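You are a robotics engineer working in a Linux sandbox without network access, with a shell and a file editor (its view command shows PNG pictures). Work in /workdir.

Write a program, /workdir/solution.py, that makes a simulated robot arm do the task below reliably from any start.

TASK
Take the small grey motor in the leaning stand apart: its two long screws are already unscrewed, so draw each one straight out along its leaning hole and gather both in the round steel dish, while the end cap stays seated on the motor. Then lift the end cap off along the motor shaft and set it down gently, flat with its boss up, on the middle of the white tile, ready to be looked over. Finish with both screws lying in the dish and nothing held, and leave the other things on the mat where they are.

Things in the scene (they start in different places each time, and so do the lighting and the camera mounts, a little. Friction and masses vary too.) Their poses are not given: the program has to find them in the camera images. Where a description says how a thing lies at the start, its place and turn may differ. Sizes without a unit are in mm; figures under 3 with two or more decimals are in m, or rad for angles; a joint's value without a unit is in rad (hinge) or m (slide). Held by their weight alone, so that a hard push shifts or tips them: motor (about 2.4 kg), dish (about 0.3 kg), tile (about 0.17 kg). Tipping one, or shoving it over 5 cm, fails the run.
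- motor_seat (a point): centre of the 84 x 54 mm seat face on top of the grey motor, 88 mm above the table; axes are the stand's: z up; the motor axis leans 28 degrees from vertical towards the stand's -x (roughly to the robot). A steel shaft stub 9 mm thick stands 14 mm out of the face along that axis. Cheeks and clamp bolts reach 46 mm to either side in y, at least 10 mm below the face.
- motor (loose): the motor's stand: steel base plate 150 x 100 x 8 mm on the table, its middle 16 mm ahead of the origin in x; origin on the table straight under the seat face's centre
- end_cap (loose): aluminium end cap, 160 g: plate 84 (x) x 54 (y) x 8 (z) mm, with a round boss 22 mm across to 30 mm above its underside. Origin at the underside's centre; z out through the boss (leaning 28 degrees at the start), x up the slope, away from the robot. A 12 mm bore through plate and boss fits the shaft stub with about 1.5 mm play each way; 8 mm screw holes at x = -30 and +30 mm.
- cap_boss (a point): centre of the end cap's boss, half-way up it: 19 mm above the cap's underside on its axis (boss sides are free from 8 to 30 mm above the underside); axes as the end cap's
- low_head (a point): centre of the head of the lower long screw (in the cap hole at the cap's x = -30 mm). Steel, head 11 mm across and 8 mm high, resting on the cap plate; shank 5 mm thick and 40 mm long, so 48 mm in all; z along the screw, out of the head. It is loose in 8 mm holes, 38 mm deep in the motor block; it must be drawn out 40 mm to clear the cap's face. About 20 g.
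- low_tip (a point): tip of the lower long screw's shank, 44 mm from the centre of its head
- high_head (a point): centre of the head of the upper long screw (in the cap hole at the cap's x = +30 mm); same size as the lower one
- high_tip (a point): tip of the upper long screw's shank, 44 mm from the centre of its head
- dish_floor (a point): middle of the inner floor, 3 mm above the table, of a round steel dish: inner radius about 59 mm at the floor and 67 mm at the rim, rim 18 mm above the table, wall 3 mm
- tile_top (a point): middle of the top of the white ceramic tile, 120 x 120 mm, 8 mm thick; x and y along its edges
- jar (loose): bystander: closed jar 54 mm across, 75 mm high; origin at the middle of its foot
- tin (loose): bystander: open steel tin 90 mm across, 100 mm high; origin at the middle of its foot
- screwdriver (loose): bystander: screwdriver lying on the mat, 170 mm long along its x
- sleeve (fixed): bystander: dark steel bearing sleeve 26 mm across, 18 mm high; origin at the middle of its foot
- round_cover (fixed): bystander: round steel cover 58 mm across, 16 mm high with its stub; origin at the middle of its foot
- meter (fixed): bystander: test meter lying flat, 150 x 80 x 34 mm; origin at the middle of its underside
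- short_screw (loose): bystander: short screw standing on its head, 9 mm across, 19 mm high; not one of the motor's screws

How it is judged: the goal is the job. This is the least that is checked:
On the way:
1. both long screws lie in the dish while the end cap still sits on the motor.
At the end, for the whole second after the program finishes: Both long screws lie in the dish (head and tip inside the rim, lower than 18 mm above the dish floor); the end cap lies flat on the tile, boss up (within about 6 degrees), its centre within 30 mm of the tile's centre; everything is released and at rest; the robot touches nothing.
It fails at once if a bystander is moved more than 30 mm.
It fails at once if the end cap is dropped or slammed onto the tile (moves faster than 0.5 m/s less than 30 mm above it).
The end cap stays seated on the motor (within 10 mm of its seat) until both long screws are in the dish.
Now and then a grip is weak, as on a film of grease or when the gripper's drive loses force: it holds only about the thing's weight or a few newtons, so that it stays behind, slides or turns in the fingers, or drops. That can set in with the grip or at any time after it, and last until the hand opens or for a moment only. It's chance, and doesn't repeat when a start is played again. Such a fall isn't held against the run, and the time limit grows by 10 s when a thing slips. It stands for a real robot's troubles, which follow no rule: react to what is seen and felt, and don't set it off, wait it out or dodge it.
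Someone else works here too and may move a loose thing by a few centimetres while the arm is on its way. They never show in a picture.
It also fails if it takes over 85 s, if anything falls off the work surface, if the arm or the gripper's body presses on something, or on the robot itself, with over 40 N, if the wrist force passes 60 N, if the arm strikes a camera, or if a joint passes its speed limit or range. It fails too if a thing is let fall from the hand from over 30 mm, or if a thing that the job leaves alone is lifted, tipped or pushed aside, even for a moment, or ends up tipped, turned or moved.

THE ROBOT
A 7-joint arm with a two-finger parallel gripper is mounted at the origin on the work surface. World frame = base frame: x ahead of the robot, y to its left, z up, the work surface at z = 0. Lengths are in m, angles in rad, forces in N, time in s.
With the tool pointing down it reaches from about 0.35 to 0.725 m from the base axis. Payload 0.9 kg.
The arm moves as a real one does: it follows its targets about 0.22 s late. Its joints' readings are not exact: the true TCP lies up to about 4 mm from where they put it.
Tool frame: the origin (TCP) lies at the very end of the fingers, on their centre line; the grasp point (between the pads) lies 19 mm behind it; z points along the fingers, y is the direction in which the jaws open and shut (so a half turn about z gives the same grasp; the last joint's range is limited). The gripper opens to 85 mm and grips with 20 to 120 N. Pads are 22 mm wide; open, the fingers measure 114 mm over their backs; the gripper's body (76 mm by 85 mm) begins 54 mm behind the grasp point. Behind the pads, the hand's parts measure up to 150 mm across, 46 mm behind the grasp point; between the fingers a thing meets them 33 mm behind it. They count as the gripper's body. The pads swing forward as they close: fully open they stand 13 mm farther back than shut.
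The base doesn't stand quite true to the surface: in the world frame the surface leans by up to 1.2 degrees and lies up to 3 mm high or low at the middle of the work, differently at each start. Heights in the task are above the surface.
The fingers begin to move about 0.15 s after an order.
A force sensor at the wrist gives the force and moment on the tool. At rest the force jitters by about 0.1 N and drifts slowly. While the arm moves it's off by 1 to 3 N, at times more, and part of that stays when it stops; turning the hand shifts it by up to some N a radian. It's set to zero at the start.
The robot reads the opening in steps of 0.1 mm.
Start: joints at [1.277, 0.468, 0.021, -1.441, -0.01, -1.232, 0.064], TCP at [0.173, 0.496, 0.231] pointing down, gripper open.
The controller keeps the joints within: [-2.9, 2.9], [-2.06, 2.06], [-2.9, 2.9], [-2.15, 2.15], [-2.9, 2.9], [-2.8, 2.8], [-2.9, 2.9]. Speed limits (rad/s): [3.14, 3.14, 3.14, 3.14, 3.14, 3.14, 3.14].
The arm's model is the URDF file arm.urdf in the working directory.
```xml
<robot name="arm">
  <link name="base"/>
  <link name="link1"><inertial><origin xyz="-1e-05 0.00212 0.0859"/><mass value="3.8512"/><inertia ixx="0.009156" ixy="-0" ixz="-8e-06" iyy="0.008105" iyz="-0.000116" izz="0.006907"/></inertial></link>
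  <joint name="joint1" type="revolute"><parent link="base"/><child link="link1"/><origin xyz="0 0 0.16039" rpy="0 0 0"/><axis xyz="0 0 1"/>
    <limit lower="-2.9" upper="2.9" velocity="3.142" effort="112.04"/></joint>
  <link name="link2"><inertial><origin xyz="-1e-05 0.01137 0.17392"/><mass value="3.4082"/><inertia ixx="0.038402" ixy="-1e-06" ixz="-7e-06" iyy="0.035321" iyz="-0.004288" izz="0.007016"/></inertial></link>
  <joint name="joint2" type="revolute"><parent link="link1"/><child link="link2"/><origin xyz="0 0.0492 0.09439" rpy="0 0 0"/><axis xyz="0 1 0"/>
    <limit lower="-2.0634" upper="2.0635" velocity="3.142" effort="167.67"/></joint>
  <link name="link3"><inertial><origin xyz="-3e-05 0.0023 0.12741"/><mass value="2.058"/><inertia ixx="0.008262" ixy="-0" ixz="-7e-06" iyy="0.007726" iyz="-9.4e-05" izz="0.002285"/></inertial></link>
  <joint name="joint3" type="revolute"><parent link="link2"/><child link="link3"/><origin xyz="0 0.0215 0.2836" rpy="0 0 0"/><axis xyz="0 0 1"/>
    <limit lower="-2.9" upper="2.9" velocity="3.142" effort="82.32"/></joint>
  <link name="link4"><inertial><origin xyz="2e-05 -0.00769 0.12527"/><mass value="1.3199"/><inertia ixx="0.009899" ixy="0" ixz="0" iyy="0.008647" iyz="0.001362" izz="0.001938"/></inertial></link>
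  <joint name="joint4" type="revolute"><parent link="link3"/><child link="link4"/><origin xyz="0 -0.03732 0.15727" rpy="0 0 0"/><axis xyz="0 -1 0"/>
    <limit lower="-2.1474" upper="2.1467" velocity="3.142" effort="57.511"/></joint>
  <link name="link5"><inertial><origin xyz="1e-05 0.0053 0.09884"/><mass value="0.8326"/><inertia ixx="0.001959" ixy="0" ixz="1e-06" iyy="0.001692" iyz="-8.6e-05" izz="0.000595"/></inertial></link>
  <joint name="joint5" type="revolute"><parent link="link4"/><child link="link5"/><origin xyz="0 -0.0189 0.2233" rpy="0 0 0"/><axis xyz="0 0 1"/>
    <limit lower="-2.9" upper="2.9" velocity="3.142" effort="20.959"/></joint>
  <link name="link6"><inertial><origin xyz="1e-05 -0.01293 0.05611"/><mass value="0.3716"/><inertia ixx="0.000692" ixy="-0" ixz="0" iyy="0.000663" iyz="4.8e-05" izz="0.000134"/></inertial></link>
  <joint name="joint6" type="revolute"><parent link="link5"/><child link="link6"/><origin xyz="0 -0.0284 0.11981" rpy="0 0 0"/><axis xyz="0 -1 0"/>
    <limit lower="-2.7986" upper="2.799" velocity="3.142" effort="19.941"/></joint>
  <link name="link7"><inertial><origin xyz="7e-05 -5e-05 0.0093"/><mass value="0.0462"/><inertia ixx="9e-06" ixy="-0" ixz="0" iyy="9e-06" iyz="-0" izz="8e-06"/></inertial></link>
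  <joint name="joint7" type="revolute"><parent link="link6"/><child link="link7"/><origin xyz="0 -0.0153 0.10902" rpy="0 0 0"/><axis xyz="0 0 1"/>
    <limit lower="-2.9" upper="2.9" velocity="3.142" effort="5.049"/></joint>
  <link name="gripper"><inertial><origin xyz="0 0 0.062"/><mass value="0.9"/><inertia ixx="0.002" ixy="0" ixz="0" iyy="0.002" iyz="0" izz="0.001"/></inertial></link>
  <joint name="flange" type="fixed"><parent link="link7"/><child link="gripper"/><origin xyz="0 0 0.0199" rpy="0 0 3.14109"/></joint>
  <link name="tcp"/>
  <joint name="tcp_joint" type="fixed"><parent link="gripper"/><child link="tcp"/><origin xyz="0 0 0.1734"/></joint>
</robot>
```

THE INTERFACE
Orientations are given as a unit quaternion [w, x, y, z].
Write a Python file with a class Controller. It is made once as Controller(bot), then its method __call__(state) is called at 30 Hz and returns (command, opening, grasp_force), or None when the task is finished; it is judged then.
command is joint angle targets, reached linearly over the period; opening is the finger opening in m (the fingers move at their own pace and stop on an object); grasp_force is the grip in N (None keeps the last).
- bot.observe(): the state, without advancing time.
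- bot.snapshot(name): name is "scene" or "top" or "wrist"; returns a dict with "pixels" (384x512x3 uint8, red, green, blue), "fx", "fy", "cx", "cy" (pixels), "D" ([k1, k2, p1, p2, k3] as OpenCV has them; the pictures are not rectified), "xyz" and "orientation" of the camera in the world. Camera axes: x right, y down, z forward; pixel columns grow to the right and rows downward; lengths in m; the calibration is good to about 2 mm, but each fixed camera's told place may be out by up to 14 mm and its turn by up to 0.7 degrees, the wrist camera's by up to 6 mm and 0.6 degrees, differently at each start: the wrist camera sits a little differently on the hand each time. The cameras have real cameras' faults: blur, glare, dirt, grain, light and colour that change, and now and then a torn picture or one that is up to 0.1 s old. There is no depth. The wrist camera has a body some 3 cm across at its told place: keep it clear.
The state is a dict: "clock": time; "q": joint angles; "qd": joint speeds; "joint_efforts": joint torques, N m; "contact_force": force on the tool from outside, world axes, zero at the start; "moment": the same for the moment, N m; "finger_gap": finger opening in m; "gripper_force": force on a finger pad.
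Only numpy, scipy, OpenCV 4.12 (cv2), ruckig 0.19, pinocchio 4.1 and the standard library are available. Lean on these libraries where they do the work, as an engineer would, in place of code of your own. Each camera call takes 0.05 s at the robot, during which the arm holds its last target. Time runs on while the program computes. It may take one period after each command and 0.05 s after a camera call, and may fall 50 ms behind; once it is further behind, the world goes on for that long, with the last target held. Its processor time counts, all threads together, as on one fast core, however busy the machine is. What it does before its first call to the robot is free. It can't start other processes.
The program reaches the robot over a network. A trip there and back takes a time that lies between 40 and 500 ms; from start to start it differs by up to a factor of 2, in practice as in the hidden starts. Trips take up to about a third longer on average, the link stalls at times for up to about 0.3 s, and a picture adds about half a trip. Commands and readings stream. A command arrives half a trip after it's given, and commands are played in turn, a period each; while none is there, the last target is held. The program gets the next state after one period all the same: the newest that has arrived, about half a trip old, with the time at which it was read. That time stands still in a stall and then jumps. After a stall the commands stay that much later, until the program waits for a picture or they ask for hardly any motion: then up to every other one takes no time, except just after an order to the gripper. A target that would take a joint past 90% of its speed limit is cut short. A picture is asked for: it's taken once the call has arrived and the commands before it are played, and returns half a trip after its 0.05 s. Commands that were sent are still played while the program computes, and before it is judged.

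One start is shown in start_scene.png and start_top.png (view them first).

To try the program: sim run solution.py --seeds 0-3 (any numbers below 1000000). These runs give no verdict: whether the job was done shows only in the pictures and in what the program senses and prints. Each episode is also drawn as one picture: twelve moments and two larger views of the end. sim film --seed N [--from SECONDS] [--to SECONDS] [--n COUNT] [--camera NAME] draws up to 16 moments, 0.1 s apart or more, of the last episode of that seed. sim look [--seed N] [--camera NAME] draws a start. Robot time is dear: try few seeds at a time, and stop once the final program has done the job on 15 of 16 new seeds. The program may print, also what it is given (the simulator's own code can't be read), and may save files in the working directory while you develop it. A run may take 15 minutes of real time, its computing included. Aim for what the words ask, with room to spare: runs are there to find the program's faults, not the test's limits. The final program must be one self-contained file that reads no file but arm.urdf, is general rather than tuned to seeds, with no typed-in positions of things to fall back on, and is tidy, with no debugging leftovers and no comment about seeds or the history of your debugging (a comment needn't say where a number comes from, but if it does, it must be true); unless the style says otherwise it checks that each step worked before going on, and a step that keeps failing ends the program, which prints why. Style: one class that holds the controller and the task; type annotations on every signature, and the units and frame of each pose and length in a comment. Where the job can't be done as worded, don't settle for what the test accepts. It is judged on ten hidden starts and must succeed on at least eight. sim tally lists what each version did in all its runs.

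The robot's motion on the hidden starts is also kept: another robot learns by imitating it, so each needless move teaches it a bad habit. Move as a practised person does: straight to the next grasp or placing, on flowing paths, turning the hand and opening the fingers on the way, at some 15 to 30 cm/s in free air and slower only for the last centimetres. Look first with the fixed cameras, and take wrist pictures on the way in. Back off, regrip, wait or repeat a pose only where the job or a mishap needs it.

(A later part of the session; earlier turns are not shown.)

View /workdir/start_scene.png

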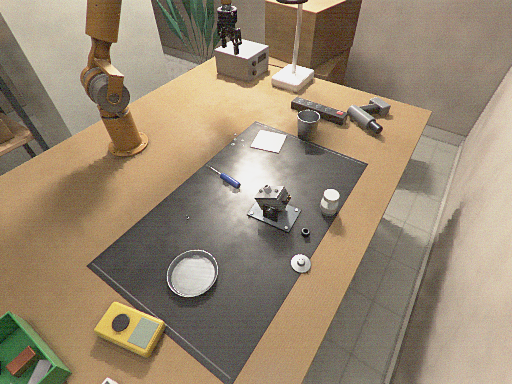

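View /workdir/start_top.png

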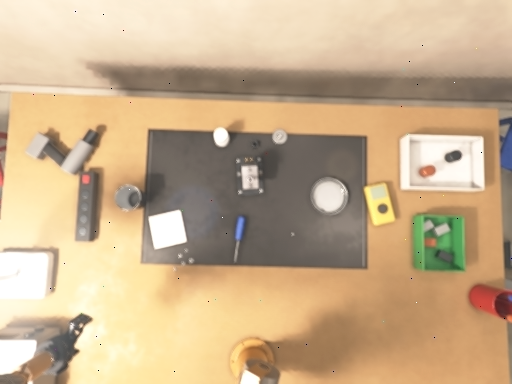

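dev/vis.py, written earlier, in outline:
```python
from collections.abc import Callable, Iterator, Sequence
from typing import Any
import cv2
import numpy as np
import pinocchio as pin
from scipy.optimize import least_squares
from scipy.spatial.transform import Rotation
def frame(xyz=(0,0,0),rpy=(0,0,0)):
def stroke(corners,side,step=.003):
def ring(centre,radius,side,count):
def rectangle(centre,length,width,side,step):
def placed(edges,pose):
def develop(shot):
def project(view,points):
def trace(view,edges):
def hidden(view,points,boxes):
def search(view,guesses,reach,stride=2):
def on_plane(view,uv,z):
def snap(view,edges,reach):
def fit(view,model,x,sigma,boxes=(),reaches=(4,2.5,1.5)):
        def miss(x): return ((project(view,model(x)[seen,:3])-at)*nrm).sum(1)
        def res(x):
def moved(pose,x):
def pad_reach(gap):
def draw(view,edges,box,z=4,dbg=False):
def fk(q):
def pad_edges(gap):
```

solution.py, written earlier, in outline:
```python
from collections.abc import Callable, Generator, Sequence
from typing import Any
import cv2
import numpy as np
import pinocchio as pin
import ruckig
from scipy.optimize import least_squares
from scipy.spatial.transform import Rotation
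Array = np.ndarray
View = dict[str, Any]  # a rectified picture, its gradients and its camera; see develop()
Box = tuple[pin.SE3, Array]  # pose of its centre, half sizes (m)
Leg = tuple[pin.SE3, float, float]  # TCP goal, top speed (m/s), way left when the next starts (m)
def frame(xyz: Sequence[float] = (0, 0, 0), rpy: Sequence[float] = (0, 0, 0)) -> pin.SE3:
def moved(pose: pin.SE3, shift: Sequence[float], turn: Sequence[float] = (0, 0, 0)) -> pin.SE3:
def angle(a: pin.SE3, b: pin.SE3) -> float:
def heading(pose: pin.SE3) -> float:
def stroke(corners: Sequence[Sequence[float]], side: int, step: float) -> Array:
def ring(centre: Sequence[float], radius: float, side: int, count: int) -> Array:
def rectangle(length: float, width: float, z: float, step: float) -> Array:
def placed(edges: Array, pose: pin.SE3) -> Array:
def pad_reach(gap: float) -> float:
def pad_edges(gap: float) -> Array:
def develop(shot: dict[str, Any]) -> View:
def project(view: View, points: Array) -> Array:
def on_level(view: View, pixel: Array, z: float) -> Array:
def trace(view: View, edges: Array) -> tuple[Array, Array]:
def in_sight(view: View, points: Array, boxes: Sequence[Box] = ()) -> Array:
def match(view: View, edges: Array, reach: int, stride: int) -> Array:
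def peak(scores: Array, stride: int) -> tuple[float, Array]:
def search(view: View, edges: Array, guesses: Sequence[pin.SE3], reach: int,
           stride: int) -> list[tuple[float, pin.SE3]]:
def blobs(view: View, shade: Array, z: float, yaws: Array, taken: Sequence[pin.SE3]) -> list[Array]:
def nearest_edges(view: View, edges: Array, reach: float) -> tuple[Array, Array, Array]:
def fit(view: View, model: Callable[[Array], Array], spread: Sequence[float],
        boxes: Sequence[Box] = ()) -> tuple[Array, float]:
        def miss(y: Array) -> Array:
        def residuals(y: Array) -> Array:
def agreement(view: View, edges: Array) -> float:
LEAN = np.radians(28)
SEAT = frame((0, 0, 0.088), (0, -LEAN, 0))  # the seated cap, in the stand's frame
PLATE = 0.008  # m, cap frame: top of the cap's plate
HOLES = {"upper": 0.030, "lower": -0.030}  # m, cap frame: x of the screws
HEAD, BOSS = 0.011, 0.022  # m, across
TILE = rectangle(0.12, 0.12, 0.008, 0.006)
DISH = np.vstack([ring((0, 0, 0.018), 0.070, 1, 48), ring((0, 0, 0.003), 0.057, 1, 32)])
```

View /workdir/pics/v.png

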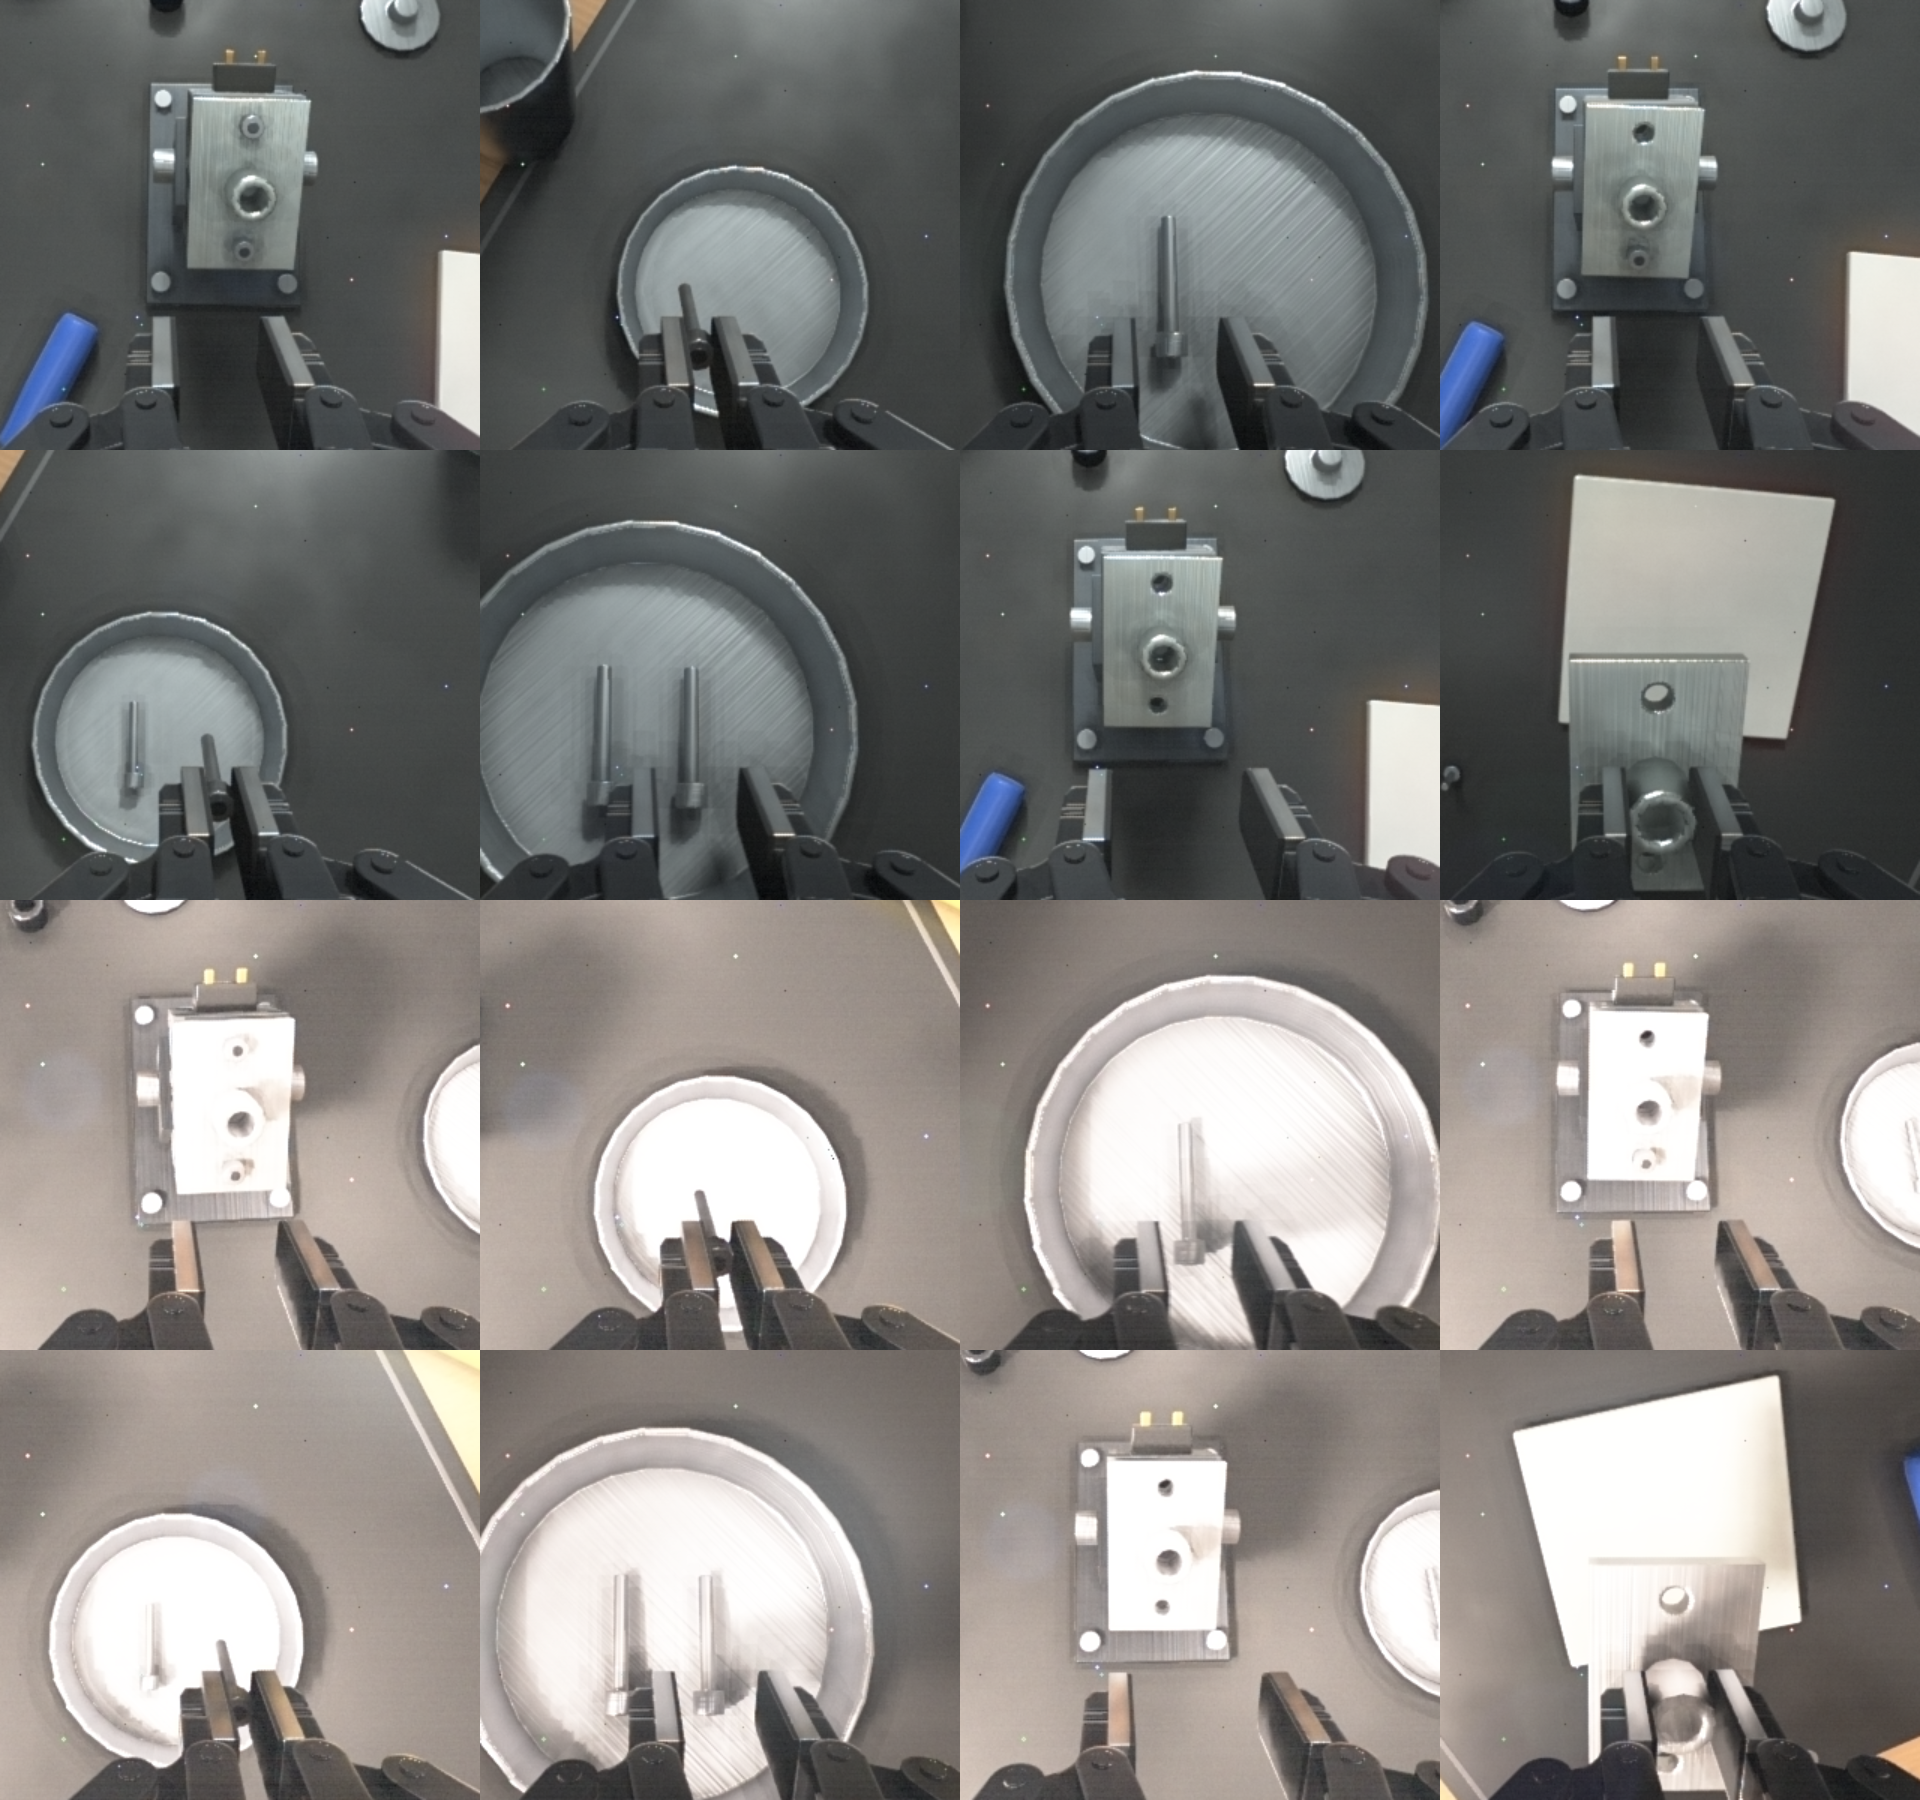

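```bash
cd /workdir; cat > dev/t_depth.py <<'E'
import sys,pickle,glob;sys.path[:0]=['.','dev']
from solution import *
import solution as S
from vis import draw,fk
np.set_printoptions(precision=2,suppress=True,linewidth=200)
class Bot:
    def observe(s):return s.sn['state']
    def snapshot(s,n):return s.sn['shot']
Controller._run=lambda s:None
def load(o,i):
    b=Bot();b.sn=o['snaps'][i];c=Controller(b);c.mount=pin.SE3(b.sn['mount']);c.things={k:pin.SE3(v) for k,v in b.sn['things'].items()}
    return c,c._picture(b.sn['name'])
if __name__=='__main__':
 for f in sorted(glob.glob('data/a_*.pkl')):
  o=pickle.load(open(f,'rb'));print(f)
  for tag,i,P,gap in o['notes']:
    if tag!='plate':continue
    c,v=load(o,i);c._find_motor(v);rough=c.things['motor']
    print(' base',(c.cap.actInv(P)[2]-.008)*1e3)
    for bz in(.010,.012):
      def poses(x):
        seat=moved(rough*SEAT,x[:3],x[3:6]);return seat*SEAT.inverse(),seat*frame((x[6],x[7],0),(0,0,x[8]))
      def model(x):
        st,cap=poses(x)
        B=np.vstack([ring((.016+a,b,bz),.006+x[9],1,12) for a in(-.06,.06) for b in(-.04,.04)])
        R=rectangle(.084,.054,.008,.005);R[:,0]*=1+x[10]/.042;R[:,1]*=1+x[11]/.027
        return np.vstack([placed(B,st),placed(R,cap),placed(ring((0,0,.03),.006+x[12],-1,16),cap)])
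      x,q=fit(v,model,[.01,.01,.01,.01,.01,.05,.0007,.0007,.01]+[.002]*4,[(rough*MOTOR_BLOCK[0],MOTOR_BLOCK[1])])
      print('  free',bz,round(q,2),'%.2f'%((poses(x)[1].actInv(P)[2]-.008)*1e3),x[6:]*1e3,np.degrees(pin.rpy.matrixToRpy(poses(x)[0].rotation)),poses(x)[0].translation*1e3)
  for i,s in enumerate(o['snaps']):
    if i in(4,5,7,8):
      c,v=load(o,i);c._find_flat(v,'dish');r=c.things['dish']
      m=lambda x:placed(np.vstack([ring((0,0,.018),.07+x[2],1,48),ring((0,0,.003),.057+x[3],1,32)]),moved(r,(x[0],x[1],0)))
      print('  dish',r.translation*1e3,c.q_)
    if i==10:
      c,v=load(o,i);c._find_flat(v,'tile');print('  tile',c.things['tile'].translation*1e3,np.degrees(pin.rpy.matrixToRpy(c.things['tile'].rotation)),o['notes'][-1][2]*1e3)
E
OMP_NUM_THREADS=1 python dev/t_depth.py; python - <<'E'
import pickle,cv2,numpy as np
o=pickle.load(open('/workdir/data/a_0.5168_0.0093.pkl','rb'))
S=[s['shot']['pixels'][:,:,::-1] for s in o['snaps']]
z=lambda a:cv2.resize(a,None,fx=5,fy=5,interpolation=cv2.INTER_CUBIC)
cv2.imwrite('/workdir/pics/v.png',np.hstack([z(S[9][60:260,220:360]),z(S[10][40:240,200:440])]))
E
```

View /workdir/pics/v.png

```text
data/a_0.5168_0.0093.pkl
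 base -2.104166557447631
  free 0.01 0.92 -4.12 [-0.22  0.29  1.95 -0.07 -0.38 -0.26  0.3 ] [-0.04  0.32 13.96] [600.77 -29.42   3.38]
  free 0.012 0.95 -2.53 [-0.08  0.19  2.49 -0.1  -0.15 -0.08  0.45] [ 0.1   0.5  13.96] [600.7  -29.37   1.81]
 base -1.4762137652257903
  free 0.01 0.93 -3.82 [ -0.28   0.5  -21.57  -0.08  -0.37  -0.43   0.36] [ 0.22  0.44 13.58] [600.83 -29.64   3.72]
  free 0.012 0.94 -2.27 [ -0.14   0.44 -21.27  -0.09  -0.12  -0.24   0.5 ] [ 0.31  0.62 13.57] [600.77 -29.59   1.99]
  dish [542.76 268.23  -3.35] 0.6709452676545854
  dish [542.64 268.87  -2.11] 0.6878840575834292
  dish [542.24 268.78  -3.13] 0.8405194732698908
  dish [542.28 269.17  -1.9 ] 0.74049073406482
  tile [ 565.12 -242.6    -1.97] [0.05 0.35 8.39] [ 565.17 -242.6    22.45]
data/a_0.5239_-0.0194.pkl
 base -4.4156399620961935
  free 0.01 0.88 -4.91 [-0.27  0.32  2.74  0.19 -0.22  0.66 -0.47] [  0.17  -0.24 -27.61] [624.8  -52.41   6.92]
  free 0.012 0.89 -3.28 [-0.14  0.22  2.58  0.18  0.05  0.86 -0.44] [  0.25  -0.15 -27.58] [624.83 -52.43   5.21]
 base -3.710944174532618
  free 0.01 0.96 -4.47 [ -0.28   0.27 -13.63   0.39  -0.24   0.05  -0.59] [  0.37  -0.13 -27.96] [624.44 -51.97   6.78]
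  free 0.012 0.97 -2.97 [ -0.12   0.21 -13.5    0.37   0.02   0.23  -0.51] [  0.43  -0.   -27.95] [624.44 -51.94   5.1 ]
  dish [ 515.85 -223.9    -2.52] 0.703585302654237
  dish [ 516.15 -224.14   -2.34] 0.6725421966233442
  dish [ 515.73 -223.55   -1.55] 0.74403092453428
  dish [ 516.25 -223.65   -1.89] 0.6775363404112202
  tile [518.4  249.49   3.77] [  0.09   0.1  -16.59] [518.41 249.47  29.51]
```

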